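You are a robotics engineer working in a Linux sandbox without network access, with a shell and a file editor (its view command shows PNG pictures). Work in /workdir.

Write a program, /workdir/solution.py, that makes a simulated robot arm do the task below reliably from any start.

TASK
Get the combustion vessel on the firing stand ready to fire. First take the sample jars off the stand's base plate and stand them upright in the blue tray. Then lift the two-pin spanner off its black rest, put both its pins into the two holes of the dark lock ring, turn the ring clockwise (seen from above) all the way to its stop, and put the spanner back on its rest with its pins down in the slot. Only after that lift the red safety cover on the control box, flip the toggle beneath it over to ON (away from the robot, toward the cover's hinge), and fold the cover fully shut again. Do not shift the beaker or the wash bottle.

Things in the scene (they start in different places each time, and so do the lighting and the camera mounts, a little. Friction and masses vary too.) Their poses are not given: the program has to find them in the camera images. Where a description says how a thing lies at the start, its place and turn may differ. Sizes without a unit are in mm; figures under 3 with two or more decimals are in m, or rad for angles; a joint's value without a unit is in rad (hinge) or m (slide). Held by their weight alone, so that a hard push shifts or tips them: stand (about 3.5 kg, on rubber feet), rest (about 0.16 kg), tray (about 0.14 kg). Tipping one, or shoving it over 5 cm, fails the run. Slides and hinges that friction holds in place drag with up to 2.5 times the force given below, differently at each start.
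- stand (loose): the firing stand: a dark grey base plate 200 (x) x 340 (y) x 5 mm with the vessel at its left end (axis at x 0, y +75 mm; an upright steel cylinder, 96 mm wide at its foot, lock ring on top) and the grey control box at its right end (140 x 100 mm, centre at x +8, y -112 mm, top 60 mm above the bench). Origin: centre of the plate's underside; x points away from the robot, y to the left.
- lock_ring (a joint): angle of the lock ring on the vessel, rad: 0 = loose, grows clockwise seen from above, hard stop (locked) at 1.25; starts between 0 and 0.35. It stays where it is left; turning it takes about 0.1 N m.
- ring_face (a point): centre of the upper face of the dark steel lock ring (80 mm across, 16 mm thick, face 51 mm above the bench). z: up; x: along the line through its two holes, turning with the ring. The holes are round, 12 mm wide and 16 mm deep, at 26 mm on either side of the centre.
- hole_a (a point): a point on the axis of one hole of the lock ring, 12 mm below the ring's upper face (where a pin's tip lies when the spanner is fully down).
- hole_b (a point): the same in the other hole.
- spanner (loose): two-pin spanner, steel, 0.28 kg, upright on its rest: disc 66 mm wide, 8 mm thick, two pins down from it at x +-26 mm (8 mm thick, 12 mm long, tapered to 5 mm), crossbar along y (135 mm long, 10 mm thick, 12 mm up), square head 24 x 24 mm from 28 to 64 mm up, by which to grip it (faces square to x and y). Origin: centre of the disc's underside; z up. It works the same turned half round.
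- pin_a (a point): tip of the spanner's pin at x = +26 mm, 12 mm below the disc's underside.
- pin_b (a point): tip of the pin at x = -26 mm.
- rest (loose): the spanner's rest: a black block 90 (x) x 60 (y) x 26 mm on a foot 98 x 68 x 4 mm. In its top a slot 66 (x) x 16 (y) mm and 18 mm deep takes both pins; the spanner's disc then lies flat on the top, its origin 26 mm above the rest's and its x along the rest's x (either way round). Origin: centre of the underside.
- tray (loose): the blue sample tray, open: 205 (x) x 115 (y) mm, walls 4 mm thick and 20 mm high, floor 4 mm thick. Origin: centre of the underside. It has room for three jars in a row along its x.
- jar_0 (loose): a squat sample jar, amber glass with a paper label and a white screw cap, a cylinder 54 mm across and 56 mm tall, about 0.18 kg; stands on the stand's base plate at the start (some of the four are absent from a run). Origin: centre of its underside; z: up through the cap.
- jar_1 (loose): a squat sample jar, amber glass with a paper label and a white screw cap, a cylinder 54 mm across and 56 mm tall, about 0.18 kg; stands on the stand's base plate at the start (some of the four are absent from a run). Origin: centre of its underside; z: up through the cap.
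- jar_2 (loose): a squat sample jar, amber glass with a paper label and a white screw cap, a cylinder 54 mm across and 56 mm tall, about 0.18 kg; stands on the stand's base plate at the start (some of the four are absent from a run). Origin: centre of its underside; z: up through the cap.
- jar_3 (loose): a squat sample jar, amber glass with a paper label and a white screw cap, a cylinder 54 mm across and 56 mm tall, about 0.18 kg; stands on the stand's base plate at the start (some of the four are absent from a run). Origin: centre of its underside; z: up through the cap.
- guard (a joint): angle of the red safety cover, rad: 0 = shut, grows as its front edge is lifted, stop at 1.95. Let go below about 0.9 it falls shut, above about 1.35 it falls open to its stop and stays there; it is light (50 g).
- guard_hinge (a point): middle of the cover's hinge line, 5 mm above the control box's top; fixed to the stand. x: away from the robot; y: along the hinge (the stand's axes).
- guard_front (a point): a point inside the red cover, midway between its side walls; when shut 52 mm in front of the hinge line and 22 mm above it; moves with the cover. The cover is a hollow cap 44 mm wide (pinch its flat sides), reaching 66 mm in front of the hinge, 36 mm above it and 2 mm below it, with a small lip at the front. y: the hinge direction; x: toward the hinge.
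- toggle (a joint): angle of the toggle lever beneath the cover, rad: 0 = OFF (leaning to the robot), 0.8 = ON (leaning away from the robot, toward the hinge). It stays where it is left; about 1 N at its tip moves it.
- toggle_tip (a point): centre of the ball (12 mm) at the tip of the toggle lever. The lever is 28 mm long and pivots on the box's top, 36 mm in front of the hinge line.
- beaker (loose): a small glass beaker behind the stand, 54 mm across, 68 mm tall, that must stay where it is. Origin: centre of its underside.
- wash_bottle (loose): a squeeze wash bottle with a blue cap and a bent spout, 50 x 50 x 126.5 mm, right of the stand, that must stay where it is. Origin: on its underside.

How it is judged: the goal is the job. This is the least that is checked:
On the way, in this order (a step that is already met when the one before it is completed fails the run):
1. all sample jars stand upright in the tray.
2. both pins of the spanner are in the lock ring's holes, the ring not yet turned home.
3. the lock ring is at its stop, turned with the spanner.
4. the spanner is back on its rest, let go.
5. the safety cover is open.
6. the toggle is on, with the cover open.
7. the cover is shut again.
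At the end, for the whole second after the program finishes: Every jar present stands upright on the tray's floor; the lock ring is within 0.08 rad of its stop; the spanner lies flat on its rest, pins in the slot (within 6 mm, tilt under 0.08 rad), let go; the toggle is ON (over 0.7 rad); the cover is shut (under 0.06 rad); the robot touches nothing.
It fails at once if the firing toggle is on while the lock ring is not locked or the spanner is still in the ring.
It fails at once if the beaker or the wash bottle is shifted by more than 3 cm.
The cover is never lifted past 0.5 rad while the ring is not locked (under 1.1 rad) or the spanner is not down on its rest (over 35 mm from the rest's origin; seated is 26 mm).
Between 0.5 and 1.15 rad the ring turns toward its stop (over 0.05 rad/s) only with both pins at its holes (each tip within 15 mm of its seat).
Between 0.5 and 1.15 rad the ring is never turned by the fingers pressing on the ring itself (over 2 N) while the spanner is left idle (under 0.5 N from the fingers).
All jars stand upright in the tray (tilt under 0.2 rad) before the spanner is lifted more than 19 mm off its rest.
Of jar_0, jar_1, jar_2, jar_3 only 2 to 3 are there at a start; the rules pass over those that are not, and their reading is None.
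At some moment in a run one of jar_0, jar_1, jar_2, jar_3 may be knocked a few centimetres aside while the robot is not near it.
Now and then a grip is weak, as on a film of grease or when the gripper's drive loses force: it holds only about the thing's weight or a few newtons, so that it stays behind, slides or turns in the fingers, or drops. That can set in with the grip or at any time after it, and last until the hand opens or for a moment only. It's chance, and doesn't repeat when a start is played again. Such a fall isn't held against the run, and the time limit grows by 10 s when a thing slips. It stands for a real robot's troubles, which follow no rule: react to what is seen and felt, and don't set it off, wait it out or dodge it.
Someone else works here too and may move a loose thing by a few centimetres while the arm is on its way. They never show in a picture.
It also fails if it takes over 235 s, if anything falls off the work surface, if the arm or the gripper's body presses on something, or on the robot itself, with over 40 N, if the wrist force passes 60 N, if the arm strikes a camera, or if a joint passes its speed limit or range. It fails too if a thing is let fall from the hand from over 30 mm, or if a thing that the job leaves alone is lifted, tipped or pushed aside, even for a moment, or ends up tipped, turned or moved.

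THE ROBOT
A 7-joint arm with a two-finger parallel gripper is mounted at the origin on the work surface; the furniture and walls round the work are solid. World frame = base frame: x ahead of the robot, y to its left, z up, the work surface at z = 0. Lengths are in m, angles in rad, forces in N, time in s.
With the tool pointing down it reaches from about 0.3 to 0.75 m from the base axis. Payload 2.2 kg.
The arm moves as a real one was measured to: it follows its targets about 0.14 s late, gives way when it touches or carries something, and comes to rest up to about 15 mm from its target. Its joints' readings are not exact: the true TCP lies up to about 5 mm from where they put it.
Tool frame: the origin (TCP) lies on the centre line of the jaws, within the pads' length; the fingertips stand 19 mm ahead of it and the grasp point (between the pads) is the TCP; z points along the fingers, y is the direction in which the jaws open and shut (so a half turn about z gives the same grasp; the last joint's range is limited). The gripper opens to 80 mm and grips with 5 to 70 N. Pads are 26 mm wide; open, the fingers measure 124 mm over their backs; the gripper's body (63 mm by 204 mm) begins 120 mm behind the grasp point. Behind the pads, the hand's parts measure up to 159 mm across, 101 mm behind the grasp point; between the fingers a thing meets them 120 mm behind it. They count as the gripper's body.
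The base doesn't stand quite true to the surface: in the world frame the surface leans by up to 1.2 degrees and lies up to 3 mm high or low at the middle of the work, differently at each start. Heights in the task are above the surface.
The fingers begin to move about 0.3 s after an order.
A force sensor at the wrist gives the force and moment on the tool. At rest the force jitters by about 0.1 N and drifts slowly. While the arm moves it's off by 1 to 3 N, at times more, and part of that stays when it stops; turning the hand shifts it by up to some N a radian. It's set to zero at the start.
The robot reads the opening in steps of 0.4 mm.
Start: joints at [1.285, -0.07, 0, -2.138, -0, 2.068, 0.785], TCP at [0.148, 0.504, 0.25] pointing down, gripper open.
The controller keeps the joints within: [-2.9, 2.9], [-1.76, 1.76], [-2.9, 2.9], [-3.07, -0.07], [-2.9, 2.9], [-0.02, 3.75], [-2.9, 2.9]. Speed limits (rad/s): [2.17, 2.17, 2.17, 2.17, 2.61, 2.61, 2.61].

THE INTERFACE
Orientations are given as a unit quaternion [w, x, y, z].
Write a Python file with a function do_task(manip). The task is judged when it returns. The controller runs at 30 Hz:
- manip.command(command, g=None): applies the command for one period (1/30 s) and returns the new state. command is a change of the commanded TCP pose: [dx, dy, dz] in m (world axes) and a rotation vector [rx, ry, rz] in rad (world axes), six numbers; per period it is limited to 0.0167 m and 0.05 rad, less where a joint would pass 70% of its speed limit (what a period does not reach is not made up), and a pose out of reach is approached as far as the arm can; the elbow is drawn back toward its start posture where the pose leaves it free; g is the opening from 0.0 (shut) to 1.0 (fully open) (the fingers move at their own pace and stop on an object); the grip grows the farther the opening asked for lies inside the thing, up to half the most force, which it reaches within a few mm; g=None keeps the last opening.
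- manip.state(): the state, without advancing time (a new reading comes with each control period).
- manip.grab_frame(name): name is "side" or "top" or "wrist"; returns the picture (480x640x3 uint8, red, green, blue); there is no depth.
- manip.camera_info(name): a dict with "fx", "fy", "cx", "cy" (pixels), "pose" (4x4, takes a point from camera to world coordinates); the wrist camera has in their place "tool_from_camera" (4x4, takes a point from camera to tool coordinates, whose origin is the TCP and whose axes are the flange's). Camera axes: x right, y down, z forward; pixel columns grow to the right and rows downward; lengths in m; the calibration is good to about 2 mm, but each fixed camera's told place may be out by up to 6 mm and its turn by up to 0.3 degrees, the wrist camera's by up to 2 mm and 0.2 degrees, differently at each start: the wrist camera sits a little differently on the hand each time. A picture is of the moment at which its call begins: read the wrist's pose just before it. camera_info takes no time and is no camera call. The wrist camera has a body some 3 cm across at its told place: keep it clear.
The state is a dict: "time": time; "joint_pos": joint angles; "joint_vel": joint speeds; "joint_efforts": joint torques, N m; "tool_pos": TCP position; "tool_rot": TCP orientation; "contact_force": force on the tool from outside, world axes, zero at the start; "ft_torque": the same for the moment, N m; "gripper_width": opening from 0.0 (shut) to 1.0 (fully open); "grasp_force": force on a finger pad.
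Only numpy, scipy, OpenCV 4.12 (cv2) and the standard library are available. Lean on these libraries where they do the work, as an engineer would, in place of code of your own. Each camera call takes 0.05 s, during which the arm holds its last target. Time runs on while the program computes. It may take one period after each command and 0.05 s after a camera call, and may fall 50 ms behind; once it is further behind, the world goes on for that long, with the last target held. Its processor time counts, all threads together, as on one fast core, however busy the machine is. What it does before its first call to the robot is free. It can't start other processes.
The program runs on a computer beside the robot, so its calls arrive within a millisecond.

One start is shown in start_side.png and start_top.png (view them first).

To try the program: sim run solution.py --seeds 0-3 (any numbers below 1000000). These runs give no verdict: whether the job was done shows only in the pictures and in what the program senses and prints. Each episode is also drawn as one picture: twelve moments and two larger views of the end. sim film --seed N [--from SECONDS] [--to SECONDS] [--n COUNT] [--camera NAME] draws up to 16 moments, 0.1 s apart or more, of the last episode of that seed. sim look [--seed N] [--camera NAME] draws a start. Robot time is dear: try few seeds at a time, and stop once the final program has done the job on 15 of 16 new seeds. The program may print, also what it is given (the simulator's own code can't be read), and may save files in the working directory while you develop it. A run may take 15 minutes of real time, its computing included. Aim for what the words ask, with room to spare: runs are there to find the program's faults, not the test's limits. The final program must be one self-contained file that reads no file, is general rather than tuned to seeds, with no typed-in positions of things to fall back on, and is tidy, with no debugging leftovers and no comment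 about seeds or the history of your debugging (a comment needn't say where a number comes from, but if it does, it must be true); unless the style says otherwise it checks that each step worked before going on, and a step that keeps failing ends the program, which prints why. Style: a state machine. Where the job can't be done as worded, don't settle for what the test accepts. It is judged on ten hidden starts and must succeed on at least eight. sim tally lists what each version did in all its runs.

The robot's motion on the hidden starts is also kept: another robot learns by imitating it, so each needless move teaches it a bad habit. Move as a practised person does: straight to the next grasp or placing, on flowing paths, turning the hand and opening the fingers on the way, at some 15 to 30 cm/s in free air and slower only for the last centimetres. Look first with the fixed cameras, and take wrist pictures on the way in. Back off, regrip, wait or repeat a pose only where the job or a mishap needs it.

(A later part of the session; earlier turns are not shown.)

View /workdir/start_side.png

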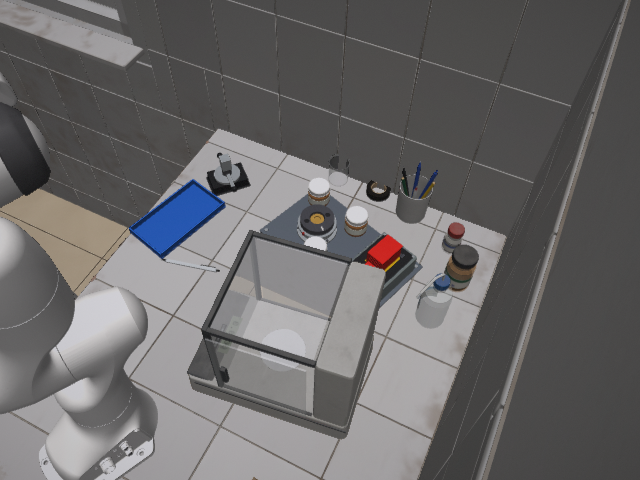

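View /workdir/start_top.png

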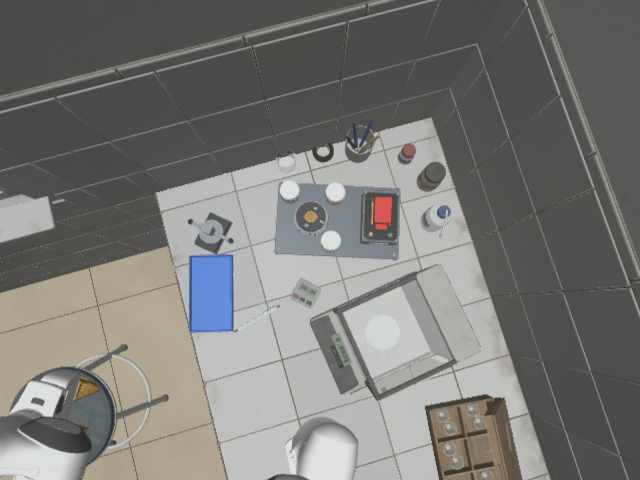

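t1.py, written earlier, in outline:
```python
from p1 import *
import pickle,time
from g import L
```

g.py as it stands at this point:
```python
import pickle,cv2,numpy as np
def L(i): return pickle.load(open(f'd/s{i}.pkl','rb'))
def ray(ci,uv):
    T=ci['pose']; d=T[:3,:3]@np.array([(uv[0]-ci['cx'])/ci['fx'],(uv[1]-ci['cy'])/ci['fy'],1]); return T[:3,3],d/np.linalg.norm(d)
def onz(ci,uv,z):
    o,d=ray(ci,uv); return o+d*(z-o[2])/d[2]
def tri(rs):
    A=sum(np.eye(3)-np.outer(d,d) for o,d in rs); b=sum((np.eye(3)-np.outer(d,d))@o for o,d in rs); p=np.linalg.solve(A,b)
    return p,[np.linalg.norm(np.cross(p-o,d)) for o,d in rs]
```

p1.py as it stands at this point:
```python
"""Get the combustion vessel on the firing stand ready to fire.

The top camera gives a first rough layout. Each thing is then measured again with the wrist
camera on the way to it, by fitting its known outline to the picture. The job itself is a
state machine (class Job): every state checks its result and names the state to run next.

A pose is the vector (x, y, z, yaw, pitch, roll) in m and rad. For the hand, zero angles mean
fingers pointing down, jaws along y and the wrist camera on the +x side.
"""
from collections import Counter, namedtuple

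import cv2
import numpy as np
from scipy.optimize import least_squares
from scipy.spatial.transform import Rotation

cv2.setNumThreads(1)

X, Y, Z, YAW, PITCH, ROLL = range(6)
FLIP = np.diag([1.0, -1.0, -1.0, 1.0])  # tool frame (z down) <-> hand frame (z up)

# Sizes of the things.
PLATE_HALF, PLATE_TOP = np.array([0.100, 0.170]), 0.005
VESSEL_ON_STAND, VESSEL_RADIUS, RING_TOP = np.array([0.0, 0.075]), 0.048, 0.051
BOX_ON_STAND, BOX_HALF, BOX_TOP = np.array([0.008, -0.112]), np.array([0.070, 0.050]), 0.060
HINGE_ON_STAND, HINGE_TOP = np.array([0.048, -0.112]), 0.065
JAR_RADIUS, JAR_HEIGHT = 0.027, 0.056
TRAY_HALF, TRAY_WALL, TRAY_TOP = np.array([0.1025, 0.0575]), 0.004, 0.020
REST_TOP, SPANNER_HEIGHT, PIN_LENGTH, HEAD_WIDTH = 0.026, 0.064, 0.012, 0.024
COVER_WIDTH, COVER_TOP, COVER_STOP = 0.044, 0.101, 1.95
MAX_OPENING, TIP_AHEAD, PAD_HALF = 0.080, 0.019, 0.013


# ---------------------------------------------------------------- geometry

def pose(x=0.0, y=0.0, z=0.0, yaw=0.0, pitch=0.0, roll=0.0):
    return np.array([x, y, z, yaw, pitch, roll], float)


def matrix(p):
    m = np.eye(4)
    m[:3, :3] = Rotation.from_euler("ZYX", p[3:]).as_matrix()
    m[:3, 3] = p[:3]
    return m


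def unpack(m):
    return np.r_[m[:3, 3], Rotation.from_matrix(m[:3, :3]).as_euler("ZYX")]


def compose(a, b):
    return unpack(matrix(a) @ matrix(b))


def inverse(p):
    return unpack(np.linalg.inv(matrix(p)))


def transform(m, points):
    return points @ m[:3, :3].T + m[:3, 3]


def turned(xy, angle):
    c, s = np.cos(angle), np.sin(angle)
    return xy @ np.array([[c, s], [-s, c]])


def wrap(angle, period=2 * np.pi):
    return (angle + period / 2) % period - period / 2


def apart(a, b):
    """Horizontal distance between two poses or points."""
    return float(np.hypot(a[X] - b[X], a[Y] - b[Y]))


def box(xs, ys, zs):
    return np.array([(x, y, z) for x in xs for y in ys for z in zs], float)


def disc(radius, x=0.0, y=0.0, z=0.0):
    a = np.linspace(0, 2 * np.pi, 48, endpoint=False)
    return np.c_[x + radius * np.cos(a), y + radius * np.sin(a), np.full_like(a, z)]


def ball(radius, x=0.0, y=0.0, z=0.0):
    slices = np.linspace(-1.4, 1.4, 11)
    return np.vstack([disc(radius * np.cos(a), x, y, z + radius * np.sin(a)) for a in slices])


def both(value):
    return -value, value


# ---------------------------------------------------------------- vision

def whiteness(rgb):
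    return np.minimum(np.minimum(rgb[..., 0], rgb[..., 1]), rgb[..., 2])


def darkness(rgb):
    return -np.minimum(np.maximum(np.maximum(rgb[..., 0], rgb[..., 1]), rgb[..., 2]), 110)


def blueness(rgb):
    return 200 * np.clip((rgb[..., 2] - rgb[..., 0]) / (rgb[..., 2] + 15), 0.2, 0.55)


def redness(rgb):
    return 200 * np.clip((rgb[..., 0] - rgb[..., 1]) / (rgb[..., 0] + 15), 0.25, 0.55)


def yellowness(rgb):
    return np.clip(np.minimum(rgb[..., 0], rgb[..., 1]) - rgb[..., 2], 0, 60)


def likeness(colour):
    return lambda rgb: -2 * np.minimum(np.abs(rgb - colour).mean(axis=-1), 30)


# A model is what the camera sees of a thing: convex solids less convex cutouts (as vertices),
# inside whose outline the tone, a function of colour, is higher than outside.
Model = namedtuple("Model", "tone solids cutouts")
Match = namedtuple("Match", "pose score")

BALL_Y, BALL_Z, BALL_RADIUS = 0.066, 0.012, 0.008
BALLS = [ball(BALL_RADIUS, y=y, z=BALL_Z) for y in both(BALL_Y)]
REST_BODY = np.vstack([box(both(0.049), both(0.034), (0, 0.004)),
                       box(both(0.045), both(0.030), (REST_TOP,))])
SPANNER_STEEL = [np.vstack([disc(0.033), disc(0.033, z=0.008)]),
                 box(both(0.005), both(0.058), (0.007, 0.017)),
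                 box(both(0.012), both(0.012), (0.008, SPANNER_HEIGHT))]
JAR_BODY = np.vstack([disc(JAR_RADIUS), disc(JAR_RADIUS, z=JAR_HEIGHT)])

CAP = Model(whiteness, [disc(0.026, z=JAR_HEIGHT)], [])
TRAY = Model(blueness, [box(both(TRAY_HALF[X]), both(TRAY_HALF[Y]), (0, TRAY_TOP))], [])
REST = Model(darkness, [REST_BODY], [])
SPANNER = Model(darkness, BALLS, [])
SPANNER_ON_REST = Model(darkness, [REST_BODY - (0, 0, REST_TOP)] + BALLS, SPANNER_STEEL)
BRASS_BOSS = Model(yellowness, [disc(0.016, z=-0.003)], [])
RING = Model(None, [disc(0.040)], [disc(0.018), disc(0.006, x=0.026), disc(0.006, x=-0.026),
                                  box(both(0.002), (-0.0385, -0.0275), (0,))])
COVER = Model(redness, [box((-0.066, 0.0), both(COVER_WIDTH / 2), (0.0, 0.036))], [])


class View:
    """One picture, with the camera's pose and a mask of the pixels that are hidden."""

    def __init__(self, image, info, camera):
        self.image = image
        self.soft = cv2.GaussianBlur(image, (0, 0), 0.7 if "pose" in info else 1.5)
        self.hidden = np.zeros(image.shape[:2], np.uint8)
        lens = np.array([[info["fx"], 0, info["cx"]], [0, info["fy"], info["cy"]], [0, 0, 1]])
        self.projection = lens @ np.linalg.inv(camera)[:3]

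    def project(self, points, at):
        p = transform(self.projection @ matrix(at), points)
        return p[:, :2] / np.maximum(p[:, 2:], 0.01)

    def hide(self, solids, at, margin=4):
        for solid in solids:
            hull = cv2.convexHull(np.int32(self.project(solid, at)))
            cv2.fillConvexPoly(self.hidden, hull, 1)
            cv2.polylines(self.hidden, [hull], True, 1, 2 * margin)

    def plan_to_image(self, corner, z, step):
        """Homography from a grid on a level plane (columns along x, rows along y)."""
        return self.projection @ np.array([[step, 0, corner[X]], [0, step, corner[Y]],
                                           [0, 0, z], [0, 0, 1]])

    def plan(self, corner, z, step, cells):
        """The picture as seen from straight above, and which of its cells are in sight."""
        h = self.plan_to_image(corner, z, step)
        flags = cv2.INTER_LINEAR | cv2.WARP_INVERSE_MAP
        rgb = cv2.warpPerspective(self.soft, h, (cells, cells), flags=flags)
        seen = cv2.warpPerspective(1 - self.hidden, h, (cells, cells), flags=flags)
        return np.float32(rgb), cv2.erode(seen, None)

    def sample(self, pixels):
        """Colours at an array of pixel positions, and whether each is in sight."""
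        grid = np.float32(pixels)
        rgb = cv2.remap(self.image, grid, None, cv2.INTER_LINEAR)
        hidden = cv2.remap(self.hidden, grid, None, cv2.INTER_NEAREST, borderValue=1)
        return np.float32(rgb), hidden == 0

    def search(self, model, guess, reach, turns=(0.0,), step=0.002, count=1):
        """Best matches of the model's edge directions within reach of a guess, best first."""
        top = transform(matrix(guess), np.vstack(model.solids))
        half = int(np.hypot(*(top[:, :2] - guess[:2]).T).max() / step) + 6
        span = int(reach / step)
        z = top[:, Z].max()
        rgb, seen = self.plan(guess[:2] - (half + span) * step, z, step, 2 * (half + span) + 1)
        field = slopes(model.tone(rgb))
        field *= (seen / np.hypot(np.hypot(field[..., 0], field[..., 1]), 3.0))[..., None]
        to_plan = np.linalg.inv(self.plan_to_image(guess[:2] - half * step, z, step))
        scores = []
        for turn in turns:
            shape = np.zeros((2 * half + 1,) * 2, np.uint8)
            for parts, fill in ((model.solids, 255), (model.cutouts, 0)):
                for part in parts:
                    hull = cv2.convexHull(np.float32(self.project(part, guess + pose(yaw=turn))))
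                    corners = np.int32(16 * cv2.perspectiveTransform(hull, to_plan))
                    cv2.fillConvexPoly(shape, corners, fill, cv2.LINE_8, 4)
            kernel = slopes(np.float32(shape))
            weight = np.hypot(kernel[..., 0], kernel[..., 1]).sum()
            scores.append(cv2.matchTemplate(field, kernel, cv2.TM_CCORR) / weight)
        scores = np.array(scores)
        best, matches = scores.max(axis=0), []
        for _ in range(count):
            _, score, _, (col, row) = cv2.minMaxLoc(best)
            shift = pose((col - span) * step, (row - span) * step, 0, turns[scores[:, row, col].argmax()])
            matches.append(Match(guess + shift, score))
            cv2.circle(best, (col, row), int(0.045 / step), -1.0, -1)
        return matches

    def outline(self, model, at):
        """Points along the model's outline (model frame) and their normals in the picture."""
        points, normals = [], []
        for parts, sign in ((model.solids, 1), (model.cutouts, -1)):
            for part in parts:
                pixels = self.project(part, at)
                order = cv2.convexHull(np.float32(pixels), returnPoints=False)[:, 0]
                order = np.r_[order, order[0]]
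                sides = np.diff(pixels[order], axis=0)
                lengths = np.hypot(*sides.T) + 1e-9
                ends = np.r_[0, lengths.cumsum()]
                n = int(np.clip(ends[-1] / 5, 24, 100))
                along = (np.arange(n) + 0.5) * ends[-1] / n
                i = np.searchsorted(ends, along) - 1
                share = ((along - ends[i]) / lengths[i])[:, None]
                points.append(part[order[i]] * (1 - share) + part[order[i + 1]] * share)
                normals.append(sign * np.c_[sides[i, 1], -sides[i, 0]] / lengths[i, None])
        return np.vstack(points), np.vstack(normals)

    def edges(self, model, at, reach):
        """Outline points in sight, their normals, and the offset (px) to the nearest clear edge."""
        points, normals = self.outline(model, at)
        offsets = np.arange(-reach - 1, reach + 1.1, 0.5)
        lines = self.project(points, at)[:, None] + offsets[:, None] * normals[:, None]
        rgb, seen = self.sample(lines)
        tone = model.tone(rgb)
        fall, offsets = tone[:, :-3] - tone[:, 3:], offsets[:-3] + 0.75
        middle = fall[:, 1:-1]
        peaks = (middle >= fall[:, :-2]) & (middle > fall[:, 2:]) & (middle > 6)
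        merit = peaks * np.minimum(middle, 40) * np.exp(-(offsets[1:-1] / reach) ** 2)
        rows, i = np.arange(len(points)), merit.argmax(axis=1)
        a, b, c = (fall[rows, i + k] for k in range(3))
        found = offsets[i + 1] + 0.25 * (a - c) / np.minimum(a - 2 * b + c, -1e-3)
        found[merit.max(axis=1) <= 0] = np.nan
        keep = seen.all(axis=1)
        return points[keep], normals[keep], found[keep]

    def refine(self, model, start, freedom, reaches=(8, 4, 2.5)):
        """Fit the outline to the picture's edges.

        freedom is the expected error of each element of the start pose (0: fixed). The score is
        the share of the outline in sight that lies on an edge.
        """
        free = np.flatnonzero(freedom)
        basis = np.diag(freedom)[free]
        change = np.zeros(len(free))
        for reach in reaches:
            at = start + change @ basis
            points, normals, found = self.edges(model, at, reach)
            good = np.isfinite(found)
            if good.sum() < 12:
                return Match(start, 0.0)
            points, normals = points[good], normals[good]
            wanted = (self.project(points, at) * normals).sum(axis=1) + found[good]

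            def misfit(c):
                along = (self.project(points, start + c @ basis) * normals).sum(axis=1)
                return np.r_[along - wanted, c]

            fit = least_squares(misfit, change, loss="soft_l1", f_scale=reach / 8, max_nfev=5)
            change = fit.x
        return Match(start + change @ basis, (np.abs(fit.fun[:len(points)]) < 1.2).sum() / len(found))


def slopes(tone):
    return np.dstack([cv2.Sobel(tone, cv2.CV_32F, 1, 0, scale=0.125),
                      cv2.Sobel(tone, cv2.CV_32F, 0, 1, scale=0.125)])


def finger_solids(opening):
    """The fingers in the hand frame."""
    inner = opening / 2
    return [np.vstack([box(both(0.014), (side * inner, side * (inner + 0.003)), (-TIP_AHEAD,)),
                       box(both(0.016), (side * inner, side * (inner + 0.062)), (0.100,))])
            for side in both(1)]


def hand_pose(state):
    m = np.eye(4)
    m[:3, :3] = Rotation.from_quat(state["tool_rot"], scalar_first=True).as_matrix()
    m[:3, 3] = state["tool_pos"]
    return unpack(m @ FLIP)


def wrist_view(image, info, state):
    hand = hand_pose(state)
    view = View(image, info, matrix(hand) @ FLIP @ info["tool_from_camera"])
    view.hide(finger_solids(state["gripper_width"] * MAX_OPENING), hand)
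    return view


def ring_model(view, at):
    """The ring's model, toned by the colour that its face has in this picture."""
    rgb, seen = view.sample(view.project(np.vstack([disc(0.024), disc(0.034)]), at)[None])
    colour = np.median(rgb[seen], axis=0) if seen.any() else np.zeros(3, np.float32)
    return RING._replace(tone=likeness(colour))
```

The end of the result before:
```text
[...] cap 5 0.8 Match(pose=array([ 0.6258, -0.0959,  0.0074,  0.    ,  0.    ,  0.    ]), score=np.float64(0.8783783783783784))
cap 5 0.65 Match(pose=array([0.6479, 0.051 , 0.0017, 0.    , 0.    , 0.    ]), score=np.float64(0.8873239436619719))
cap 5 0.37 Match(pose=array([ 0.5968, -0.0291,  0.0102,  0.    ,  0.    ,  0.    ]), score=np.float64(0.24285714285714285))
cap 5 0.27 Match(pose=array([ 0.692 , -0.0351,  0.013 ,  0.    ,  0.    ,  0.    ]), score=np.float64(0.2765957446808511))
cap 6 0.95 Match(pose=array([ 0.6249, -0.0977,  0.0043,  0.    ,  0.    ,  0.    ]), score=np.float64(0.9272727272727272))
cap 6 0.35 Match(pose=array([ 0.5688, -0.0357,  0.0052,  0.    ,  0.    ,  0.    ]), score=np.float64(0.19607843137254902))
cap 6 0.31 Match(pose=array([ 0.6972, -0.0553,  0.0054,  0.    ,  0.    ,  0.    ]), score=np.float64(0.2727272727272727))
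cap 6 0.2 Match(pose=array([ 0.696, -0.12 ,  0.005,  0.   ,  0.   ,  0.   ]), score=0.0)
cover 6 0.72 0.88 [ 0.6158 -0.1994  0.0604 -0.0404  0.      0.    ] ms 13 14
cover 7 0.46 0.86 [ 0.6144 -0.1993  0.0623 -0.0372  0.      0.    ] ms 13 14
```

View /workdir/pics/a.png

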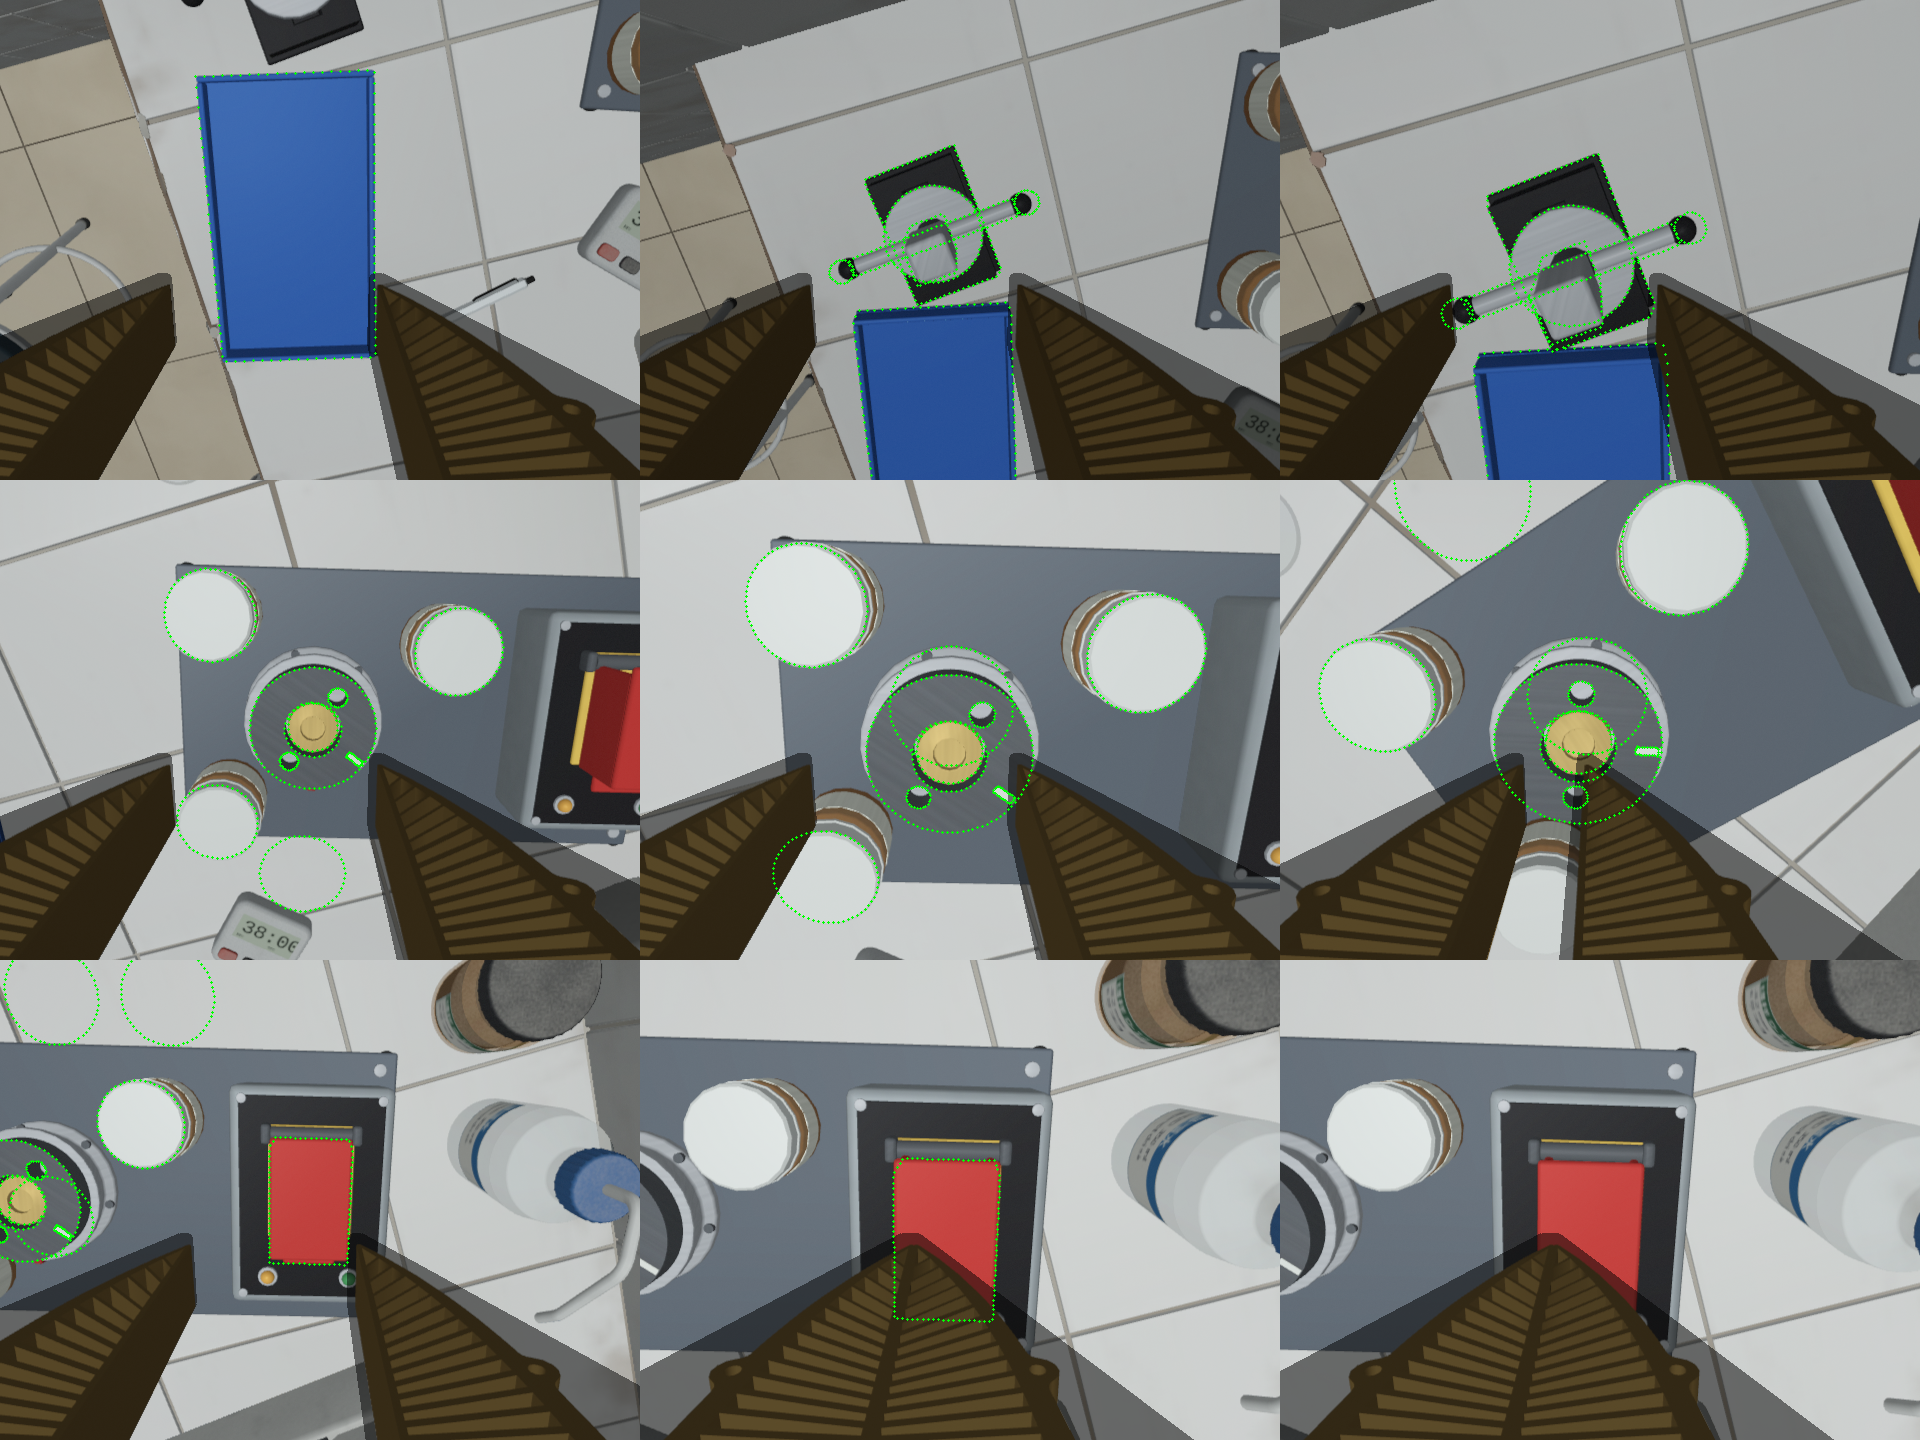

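```bash
cd /workdir; cat > t3.py <<'E'
from t1 import *
D=pickle.load(open('d/probe2.pkl','rb'));V=[wrist_view(p[1],D['ci'],p[0]) for p in D['pics']]
def onz(v,uv,z):
    p=np.linalg.solve(v.plan_to_image([0,0],z,1),[*uv,1]);return p[:2]/p[2]
F=pose(.01,.01,.01,.1)
for k,p in ((1,pose(.5625,.285,.0261,.3608)),(2,pose(.5627,.2851,.0275,.362))):
    for y in both(.06):
        c=transform(matrix(p),np.array([[0,y,BALL_Z]]))[0]
        for r in (.0065,.007,.0075):
            m=V[k].refine(Model(darkness,[ball(r)],[]),pose(*c),pose(.01,.01,0));print(k,r,transform(np.linalg.inv(matrix(p)),m.pose[None,:3]),m.score)
v=V[6];ring=np.array([.5765,-.0112]);yaw=-.042;f=lambda u,w,z:turned(onz(v,(180+(u+.5)/3-.5,110+(w-660+.5)/3-.5),z+.002)-ring,-yaw)+[0,.075]
for n,a in dict(hingeL=(256,851,.065),hingeR=(533,858,.065),rearL=(271,864,.101),rearR=(517,870,.101),frontL=(268,1227,.101),frontR=(504,1233,.101),lipL=(310,1238,.066),lipR=(462,1243,.066),panelFL=(174,733,.0605),panelFR=(621,743,.0605),boxFL=(150,705,.057),boxFR=(644,717,.057),yelL=(272,823,.0605)).items(): print(n,f(*a))
import cProfile
cProfile.run('for i in range(20): V[4].refine(ring_model(V[4],pose(.577,-.011,.052)),pose(.577,-.011,.052,-.64),F)',sort='cumtime')
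E
python3 t3.py | head -60; python3 - <<'E'
import pickle,cv2
from g import L
im=L(7)['side'];cv2.imwrite('pics/a.png',cv2.resize(im[190:280,320:410,::-1],None,fx=9,fy=9,interpolation=cv2.INTER_CUBIC))
E
```

View /workdir/pics/a.png

```text
1 0.0065 [[ 0.0007 -0.0624  0.012 ]] 0.7916666666666666
1 0.007 [[ 0.0007 -0.062   0.012 ]] 0.875
1 0.0075 [[ 0.0007 -0.0615  0.012 ]] 0.7916666666666666
1 0.0065 [[0.0003 0.0609 0.012 ]] 0.6666666666666666
1 0.007 [[0.0003 0.0604 0.012 ]] 0.75
1 0.0075 [[0.0003 0.0597 0.012 ]] 0.75
2 0.0065 [[ 0.0007 -0.0623  0.012 ]] 0.625
2 0.007 [[ 0.0008 -0.0618  0.012 ]] 0.8333333333333334
2 0.0075 [[ 0.0008 -0.0612  0.012 ]] 0.7916666666666666
2 0.0065 [[0.0007 0.0624 0.012 ]] 0.375
2 0.007 [[0.0007 0.0629 0.012 ]] 0.3333333333333333
2 0.0075 [[0.0004 0.0608 0.012 ]] 0.5625
hingeL [ 0.05   -0.0841]
hingeR [ 0.0503 -0.1381]
rearL [ 0.0526 -0.0904]
rearR [ 0.0529 -0.1326]
frontL [-0.0139 -0.0902]
frontR [-0.0137 -0.1334]
lipL [-0.03   -0.0957]
lipR [-0.0301 -0.1273]
panelFL [ 0.0719 -0.0677]
panelFR [ 0.0725 -0.1544]
boxFL [ 0.0769 -0.0625]
boxFR [ 0.0775 -0.159 ]
yelL [ 0.0551 -0.0868]
         196863 function calls (196603 primitive calls) in 0.493 seconds

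   Ordered by: cumulative time

   ncalls  tottime  percall  cumtime  percall filename:lineno(function)
        1    0.000    0.000    0.493    0.493 {built-in method builtins.exec}
        1    0.001    0.001    0.493    0.493 <string>:1(<module>)
       20    0.004    0.000    0.479    0.024 p1.py:253(refine)
       60    0.002    0.000    0.331    0.006 _util.py:684(inner)
       60    0.006    0.000    0.329    0.005 least_squares.py:266(least_squares)
       60    0.001    0.000    0.249    0.004 trf.py:113(trf)
       60    0.010    0.000    0.247    0.004 trf.py:415(trf_no_bounds)
      260    0.008    0.000    0.162    0.001 _numdiff.py:278(approx_derivative)
       60    0.017    0.000    0.137    0.002 p1.py:235(edges)
      260    0.001    0.000    0.135    0.001 _differentiable_functions.py:739(jac)
      260    0.001    0.000    0.131    0.001 _differentiable_functions.py:702(_update_jac)
      200    0.003    0.000    0.129    0.001 _differentiable_functions.py:438(__call__)
     1300    0.003    0.000    0.129    0.000 _differentiable_functions.py:413(__call__)
      260    0.008    0.000    0.125    0.000 _numdiff.py:663(_dense_difference)
     1300    0.002    0.000    0.124    0.000 least_squares.py:262(__call__)
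     1300    0.012    0.000    0.122    0.000 p1.py:271(misfit)
     1040    0.005    0.000    0.112    0.000 _numdiff.py:871(__call__)
     1740    0.021    0.000    0.101    0.000 p1.py:156(project)
       60    0.025    0.000    0.082    0.001 p1.py:216(outline)
     1740    0.045    0.000    0.065    0.000 p1.py:40(matrix)
       60    0.004    0.000    0.056    0.001 _differentiable_functions.py:533(__init__)
     2240    0.035    0.000    0.047    0.000 _index_tricks_impl.py:344(__getitem__)
      260    0.001    0.000    0.035    0.000 _differentiable_functions.py:732(fun)
      520    0.001    0.000    0.035    0.000 _differentiable_functions.py:696(_update_fun)
      200    0.003    0.000    0.030    0.000 _util.py:1203(wrapper)
      200    0.013    0.000    0.027    0.000 _decomp_svd.py:16(svd)
     4120    0.023    0.000    0.023    0.000 {method 'reduce' of 'numpy.ufunc' objects}
       80    0.002    0.000    0.018    0.000 p1.py:179(sample)
     1740    0.016    0.000    0.016    0.000 p1.py:59(transform)
      160    0.016    0.000    0.016    0.000 {remap}
Traceback (most recent call last):
  File "/workdir/t3.py", line 14, in <module>
    cProfile.run('for i in range(20): V[4].refine(ring_model(V[4],pose(.577,-.011,.052)),pose(.577,-.011,.052,-.64),F)',sort='cumtime')
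    ~~~~~~~~~~~~^^^^^^^^^^^^^^^^^^^^^^^^^^^^^^^^^^^^^^^^^^^^^^^^^^^^^^^^^^^^^^^^^^^^^^^^^^^^^^^^^^^^^^^^^^^^^^^^^^^^^^^^^^^^^^^^^^^^^^^
BrokenPipeError: [Errno 32] Broken pipe
```

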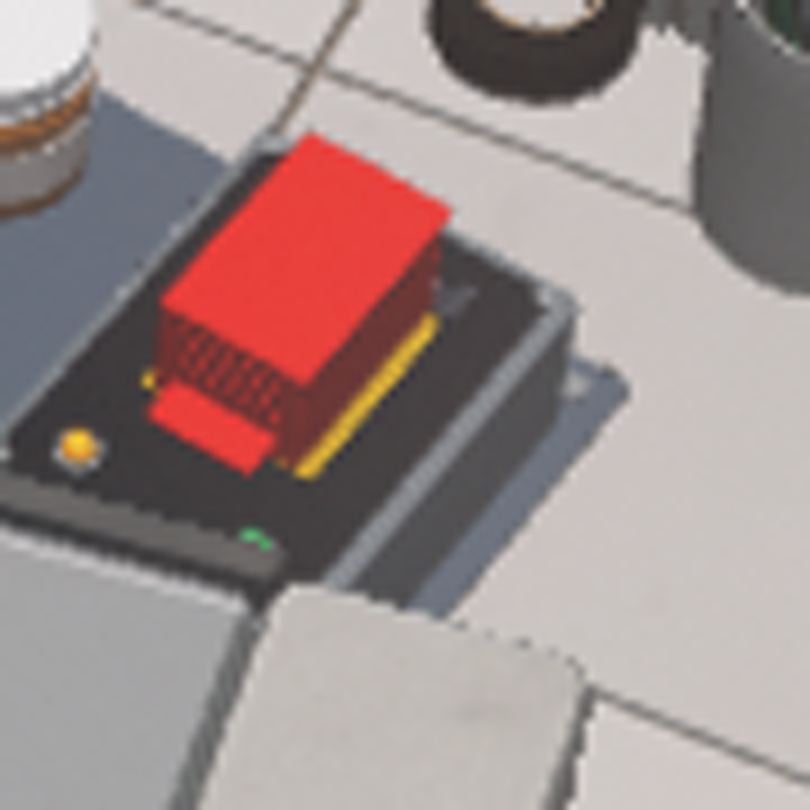

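```bash
cd /workdir; python3 - <<'E'
s=open('p1.py').read()
def rep(a,b):
    global s
    assert a in s,a
    s=s.replace(a,b)
rep('from collections import Counter, namedtuple\n','from collections import Counter, deque, namedtuple\nfrom itertools import combinations\n')
rep('import least_squares','import least_squares, linear_sum_assignment')
rep('np.array([0.048, -0.112])','np.array([0.050, -0.112])')
rep('''# A model is what the camera sees of a thing: convex solids less convex cutouts (as vertices),
# inside whose outline the tone, a function of colour, is higher than outside.
Model = namedtuple("Model", "tone solids cutouts")''','''# A model is what the camera sees of a thing: convex solids less convex cutouts (as vertices),
# inside whose outline the tone, a function of colour, is higher than outside. Where one of the
# screens is in the way, the outline is not used.
Model = namedtuple("Model", "tone solids cutouts screens", defaults=((), ()))''')
a=s.index('BALL_Y, BALL_Z');b=s.index('class View')
s=s[:a]+'''KNOBS = [ball(0.007, y=y, z=0.012) for y in both(0.061)]
CROSSBAR = box(both(0.005), both(0.057), (0.008, 0.016))
SPANNER_HEAD = box(both(0.012), both(0.012), (0.008, SPANNER_HEIGHT))
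SPANNER_STEEL = [np.vstack([disc(0.033), disc(0.033, z=0.008)]), CROSSBAR, SPANNER_HEAD]
REST_BODY = np.vstack([box(both(0.049), both(0.034), (0, 0.004)),
                       box(both(0.045), both(0.030), (REST_TOP,))])
JAR_BODY = np.vstack([disc(JAR_RADIUS), disc(JAR_RADIUS, z=JAR_HEIGHT)])

CAP = Model(whiteness, [disc(0.026, z=JAR_HEIGHT)])
TRAY = Model(blueness, [box(both(TRAY_HALF[X]), both(TRAY_HALF[Y]), (0, TRAY_TOP))])
REST = Model(darkness, [REST_BODY])
SPANNER = Model(darkness, KNOBS, screens=[CROSSBAR, SPANNER_HEAD])
LOADED_REST = Model(darkness, [REST_BODY] + [knob + (0, 0, REST_TOP) for knob in KNOBS],
                    screens=[part + (0, 0, REST_TOP) for part in SPANNER_STEEL])
BRASS_BOSS = Model(yellowness, [disc(0.016, z=-0.003)])
RING = Model(None, [disc(0.040)], [disc(0.018), disc(0.006, x=0.026), disc(0.006, x=-0.026),
                                  box(both(0.002), (-0.0385, -0.0275), (0,))])
COVER = Model(redness, [box((-0.066, 0.002), both(COVER_WIDTH / 2), (-0.002, 0.036))],
              screens=[box((-0.082, -0.064), both(0.017), (-0.002, 0.004))])


'''+s[b:]
rep('((model.solids, 255), (model.cutouts, 0))','((model.solids, 255), (model.cutouts, 0), (model.screens, 0))')
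rep('''            weight = np.hypot(kernel[..., 0], kernel[..., 1]).sum()
            scores.append(cv2.matchTemplate(field, kernel, cv2.TM_CCORR) / weight)
''','''            weight = np.hypot(kernel[..., 0], kernel[..., 1])
            in_sight = weight.sum()
            if not seen.all():
                in_sight = np.maximum(cv2.matchTemplate(seen, weight, cv2.TM_CCORR), 0.6 * in_sight)
            scores.append(cv2.matchTemplate(field, kernel, cv2.TM_CCORR) / in_sight)
''')
rep('return np.float32(rgb), cv2.erode(seen, None)','return np.float32(rgb), np.float32(cv2.erode(seen, None))')
rep('''        return np.vstack(points), np.vstack(normals)
''','''        points, normals = np.vstack(points), np.vstack(normals)
        for screen in model.screens:
            hull = cv2.convexHull(np.float32(self.project(screen, at)))
            clear = [cv2.pointPolygonTest(hull, p, True) < -2 for p in self.project(points, at).tolist()]
            points, normals = points[clear], normals[clear]
        return points, normals
''')
a=s.index('            wanted = (self.project');b=s.index('def slopes')
s=s[:a]+'''            moved = [self.project(points, at + 0.01 * b) for b in basis]
            rates = 100 * ((moved - self.project(points, at)) * normals).sum(axis=2).T
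            system = np.vstack([rates, np.eye(len(free))])
            wanted = np.r_[found[good] + rates @ change, np.zeros(len(free))]
            fit = least_squares(lambda c: system @ c - wanted, change, lambda c: system.copy(),
                                loss="soft_l1", f_scale=reach / 8, max_nfev=8)
            change = fit.x
        on_edge = np.abs(fit.fun[:len(points)]) < 1.2
        return Match(start + change @ basis, on_edge.sum() / len(found))


'''+s[b:]
rep('''            points, normals, found = self.edges(model, at, reach)
''','''            points, normals, found = self.edges(model, at, reach)
''')
rep('''        points, normals = self.outline(model, at)
''','''        points, normals = self.outline(model, at)
        if not len(points):
            return points, normals, np.zeros(0)
''')
rep('''    m[:3, :3] = Rotation.from_euler("ZYX", p[3:]).as_matrix()
''','''    m[:3, :3] = Rotation.from_euler("ZYX", p[3:]).as_matrix()
''')
s+='''

def furniture_distances(view, centre, known):
    """Map of the distance to the walls and tall apparatus, which are large and dark from above."""
    step, cells = 0.004, 281
    corner = centre[:2] - step * (cells // 2)
    rgb, seen = view.plan(corner, 0.0, step, cells)
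    value = rgb.max(axis=2)
    dark = (value < 0.6 * np.percentile(value[seen > 0], 85)) & (seen > 0)
    grid = corner + step * np.dstack(np.meshgrid(np.arange(cells), np.arange(cells)))
    for thing in known:
        dark &= thing.gap(grid) > 0.02
    dark = np.uint8(dark)
    solid = cv2.morphologyEx(dark, cv2.MORPH_OPEN, np.ones((19, 19)))
    frames = dark & (1 - cv2.dilate(solid, np.ones((7, 7))))
    for contour in cv2.findContours(frames, cv2.RETR_EXTERNAL, cv2.CHAIN_APPROX_SIMPLE)[0]:
        if min(cv2.minAreaRect(contour)[1]) * step > 0.12:
            cv2.fillConvexPoly(solid, cv2.convexHull(contour), 1)
    outside, inside = (cv2.distanceTransform(m, cv2.DIST_L2, 5) for m in (1 - solid, solid))
    return corner, step, step * (outside - inside)
'''
open('p1.py','w').write(s)
E
cat > p2.py <<'E'


class Obstacle(namedtuple("Obstacle", "at half radius top")):
    """An upright rounded box; top is its height above the origin of its pose."""

    def gap(self, xy):
        local = np.abs(turned(xy - self.at[:2], -self.at[YAW]))
        return np.linalg.norm(np.maximum(local - self.half, 0), axis=-1) - self.radius


# ---------------------------------------------------------------- motion

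PERIOD = 1 / 30
ARM_LAG = 0.15
CRUISE = 0.28     # peak speed in free air, m/s
TURN_RATE = 1.25  # peak turning speed of the hand, rad/s
Stroke = namedtuple("Stroke", "start duration path")


def ease(u):
    u = min(max(u, 0.0), 1.0)
    return u * u * (3 - 2 * u) * 0.5 + u ** 3 * (10 - 15 * u + 6 * u * u) * 0.5


def stroke_time(change, speed=CRUISE):
    distance = np.linalg.norm(change[:3])
    return max(1.7 * distance / speed, 1.7 * np.linalg.norm(change[3:]) / TURN_RATE,
               0.3 + 1.5 * np.sqrt(distance))


def twist(wanted, actual):
    """Translation and rotation vector (world axes) that take one pose matrix to another."""
    turn = Rotation.from_matrix(wanted[:3, :3] @ actual[:3, :3].T).as_rotvec()
    return np.r_[wanted[:3, 3] - actual[:3, 3], turn]


def displaced(m, by):
    moved = np.eye(4)
    moved[:3, :3] = Rotation.from_rotvec(by[3:]).as_matrix() @ m[:3, :3]
    moved[:3, 3] = m[:3, 3] + by[:3]
    return moved


class Arm:
    """Moves the hand along a sum of overlapping smooth strokes.

    Joint friction leaves the arm some mm off its target, so a trim is learnt from the tracking
    error. The trim is frozen while the hand is held by something (compliant).
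    """

    def __init__(self, manip):
        self.manip = manip
        self.state = manip.state()
        self.hand = hand_pose(self.state)
        self.origin = self.hand.copy()
        self.reference = self.hand.copy()
        self.commanded = matrix(self.hand)
        self.strokes = []
        self.clock = 0.0
        self.trail = deque([(self.time, *self.hand)], maxlen=15)
        self.wrenches = deque([np.zeros(6)], maxlen=8)
        self.trim = np.zeros(6)
        self.compliant = False
        self.opening = MAX_OPENING
        self.watch = None

    @property
    def time(self):
        return self.state["time"]

    @property
    def width(self):
        return self.state["gripper_width"] * MAX_OPENING

    @property
    def goal(self):
        return self.origin + sum(s.path(1.0) for s in self.strokes)

    @property
    def time_left(self):
        return max((s.start + s.duration - self.clock for s in self.strokes), default=0.0)

    def wrench(self, periods=2):
        """Mean force and moment on the tool over the last periods."""
        return np.mean(list(self.wrenches)[-periods:], axis=0)

    def follow(self, path, duration, delay=0.0):
        """Add a stroke along path(0..1), taken relative to the path's start."""
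        first = path(0.0)
        self.strokes.append(Stroke(self.clock + delay, duration, lambda u: path(u) - first))

    def move(self, target, axes=range(6), speed=CRUISE, at_least=0.0, delay=0.0):
        """Add a straight stroke that brings the given axes of the goal to the target."""
        change, axes = np.zeros(6), list(axes)
        change[axes] = (target - self.goal)[axes]
        self.follow(lambda u: u * change, max(stroke_time(change, speed), at_least), delay)

    def move_z(self, z, **timing):
        self.move(pose(z=z), [Z], **timing)

    def halt(self, axes=range(6)):
        """Drop all strokes and hold the given axes where the hand is now."""
        axes = list(axes)
        self.strokes = []
        self.origin = self.reference.copy()
        self.origin[axes] = self.hand[axes]
        self.trail = deque([(self.time, *self.origin)], maxlen=15)

    def tick(self):
        now = self.manip.state()["time"]
        self.clock += PERIOD + min(now - self.time, 0.6 * PERIOD)
        for s in [s for s in self.strokes if self.clock >= s.start + s.duration]:
            self.origin = self.origin + s.path(1.0)
            self.strokes.remove(s)
        self.reference = self.origin + sum(s.path(ease((self.clock - s.start) / s.duration))
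                                           for s in self.strokes)
        error = np.zeros(6)
        if not self.compliant:
            trail = np.array(self.trail)
            due = np.array([np.interp(self.time - ARM_LAG, trail[:, 0], c) for c in trail.T[1:]])
            error = twist(matrix(due), matrix(self.hand))
            small, most = np.repeat([0.001, 0.003], 3), np.repeat([0.02, 0.06], 3)
            learnt = PERIOD * (3 * error + 4 * np.clip(error, -small, small))
            self.trim = np.clip(self.trim + learnt, -most, most)
        step = twist(displaced(matrix(self.reference), self.trim + 0.3 * error), self.commanded)
        step[:3] /= max(1.0, np.linalg.norm(step[:3]) / 0.015)
        step[3:] /= max(1.0, np.linalg.norm(step[3:]) / 0.048)
        self.commanded = displaced(self.commanded, step)
        self.state = self.manip.command(step, self.opening / MAX_OPENING)
        hand = hand_pose(self.state)
        hand[YAW] = self.hand[YAW] + wrap(hand[YAW] - self.hand[YAW])
        self.hand = hand
        self.trail.append((self.time, *self.reference))
        self.wrenches.append(np.r_[self.state["contact_force"], self.state["ft_torque"]])
        if self.watch:
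            self.watch()

    def run(self, until=None, grace=0.0):
        """Run until the condition holds (True), or until grace s after the last stroke (False)."""
        end = self.clock + self.time_left + grace
        while not (until and until()):
            if self.clock >= end:
                return False
            self.tick()
        return True

    def wrist_view(self):
        state = self.manip.state()
        return wrist_view(self.manip.grab_frame("wrist"), self.manip.camera_info("wrist"), state)

    def top_view(self):
        info = self.manip.camera_info("top")
        return View(self.manip.grab_frame("top"), info, info["pose"])
E
cat > t4.py <<'E'
exec(open('p1.py').read()+open('p2.py').read())
from g import L
ims=[]
for i in range(12):
    D=L(i);v=View(D['top'],D['top_i'],D['top_i']['pose']);c=pose(.55,.05)
    tr=v.search(TRAY,c,.35,np.arange(-.6,.61,.1),.004)[0];sp=v.search(LOADED_REST,c,.35,np.arange(-.8,.81,.15),.003,2)
    br=v.search(BRASS_BOSS,c+pose(z=RING_TOP),.25,step=.003)[0];cv=v.search(COVER,c+pose(z=HINGE_TOP),.35,np.arange(-.45,.46,.15),.004,2)
    print(tr.score,[m.score for m in sp],[m.score for m in cv])
    d=cv[0].pose-br.pose;e=HINGE_ON_STAND-VESSEL_ON_STAND;yaw=np.arctan2(d[1],d[0])-np.arctan2(e[1],e[0]);st=pose(*(br.pose[:2]-turned(VESSEL_ON_STAND,yaw)),0,yaw)
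    co,step,m=furniture_distances(v,st,[Obstacle(st,PLATE_HALF,0,0),Obstacle(tr.pose,TRAY_HALF,0,0),Obstacle(sp[0].pose,(.05,.07),0,0)])
    rgb,_=v.plan(co,0,step,281);rgb[m<0]*=(1,.3,.3);rgb[m<0,0]=200;ims.append(np.uint8(rgb[...,::-1]).transpose(1,0,2)[::-1,::-1])
cv2.imwrite('pics/a.png',np.vstack([np.hstack(ims[i*4:i*4+4]) for i in range(3)]))
E
python3 t4.py
```

View /workdir/pics/a.png

```text
0.7659300565719604 [0.6022754907608032, 0.34430399537086487] [0.7992209196090698, 0.26754239201545715]
0.7229987978935242 [0.5918278694152832, 0.34288471937179565] [0.6482666730880737, 0.2348172813653946]
0.8800071477890015 [0.5728836059570312, 0.3208169937133789] [0.7013490796089172, 0.3107234537601471]
0.806088924407959 [0.5311663150787354, 0.35663846135139465] [0.7149447798728943, 0.29365721344947815]
0.78299880027771 [0.562625527381897, 0.36057019233703613] [0.6623308062553406, 0.256452351808548]
0.7835792303085327 [0.5946016907691956, 0.3122835159301758] [0.6364261507987976, 0.2589600384235382]
0.7655339241027832 [0.5992915630340576, 0.29563069343566895] [0.7311251759529114, 0.27021166682243347]
0.8625831007957458 [0.5592150688171387, 0.33842211961746216] [0.7103453874588013, 0.25854402780532837]
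0.7978730797767639 [0.5977197885513306, 0.3534969091415405] [0.7728055119514465, 0.304227352142334]
0.786564290523529 [0.6434229612350464, 0.3079415261745453] [0.712065577507019, 0.25778359174728394]
0.7771090865135193 [0.5192317962646484, 0.3121982216835022] [0.7189195156097412, 0.25185444951057434]
0.8229811191558838 [0.5831368565559387, 0.32513856887817383] [0.7385686039924622, 0.26590046286582947]
```

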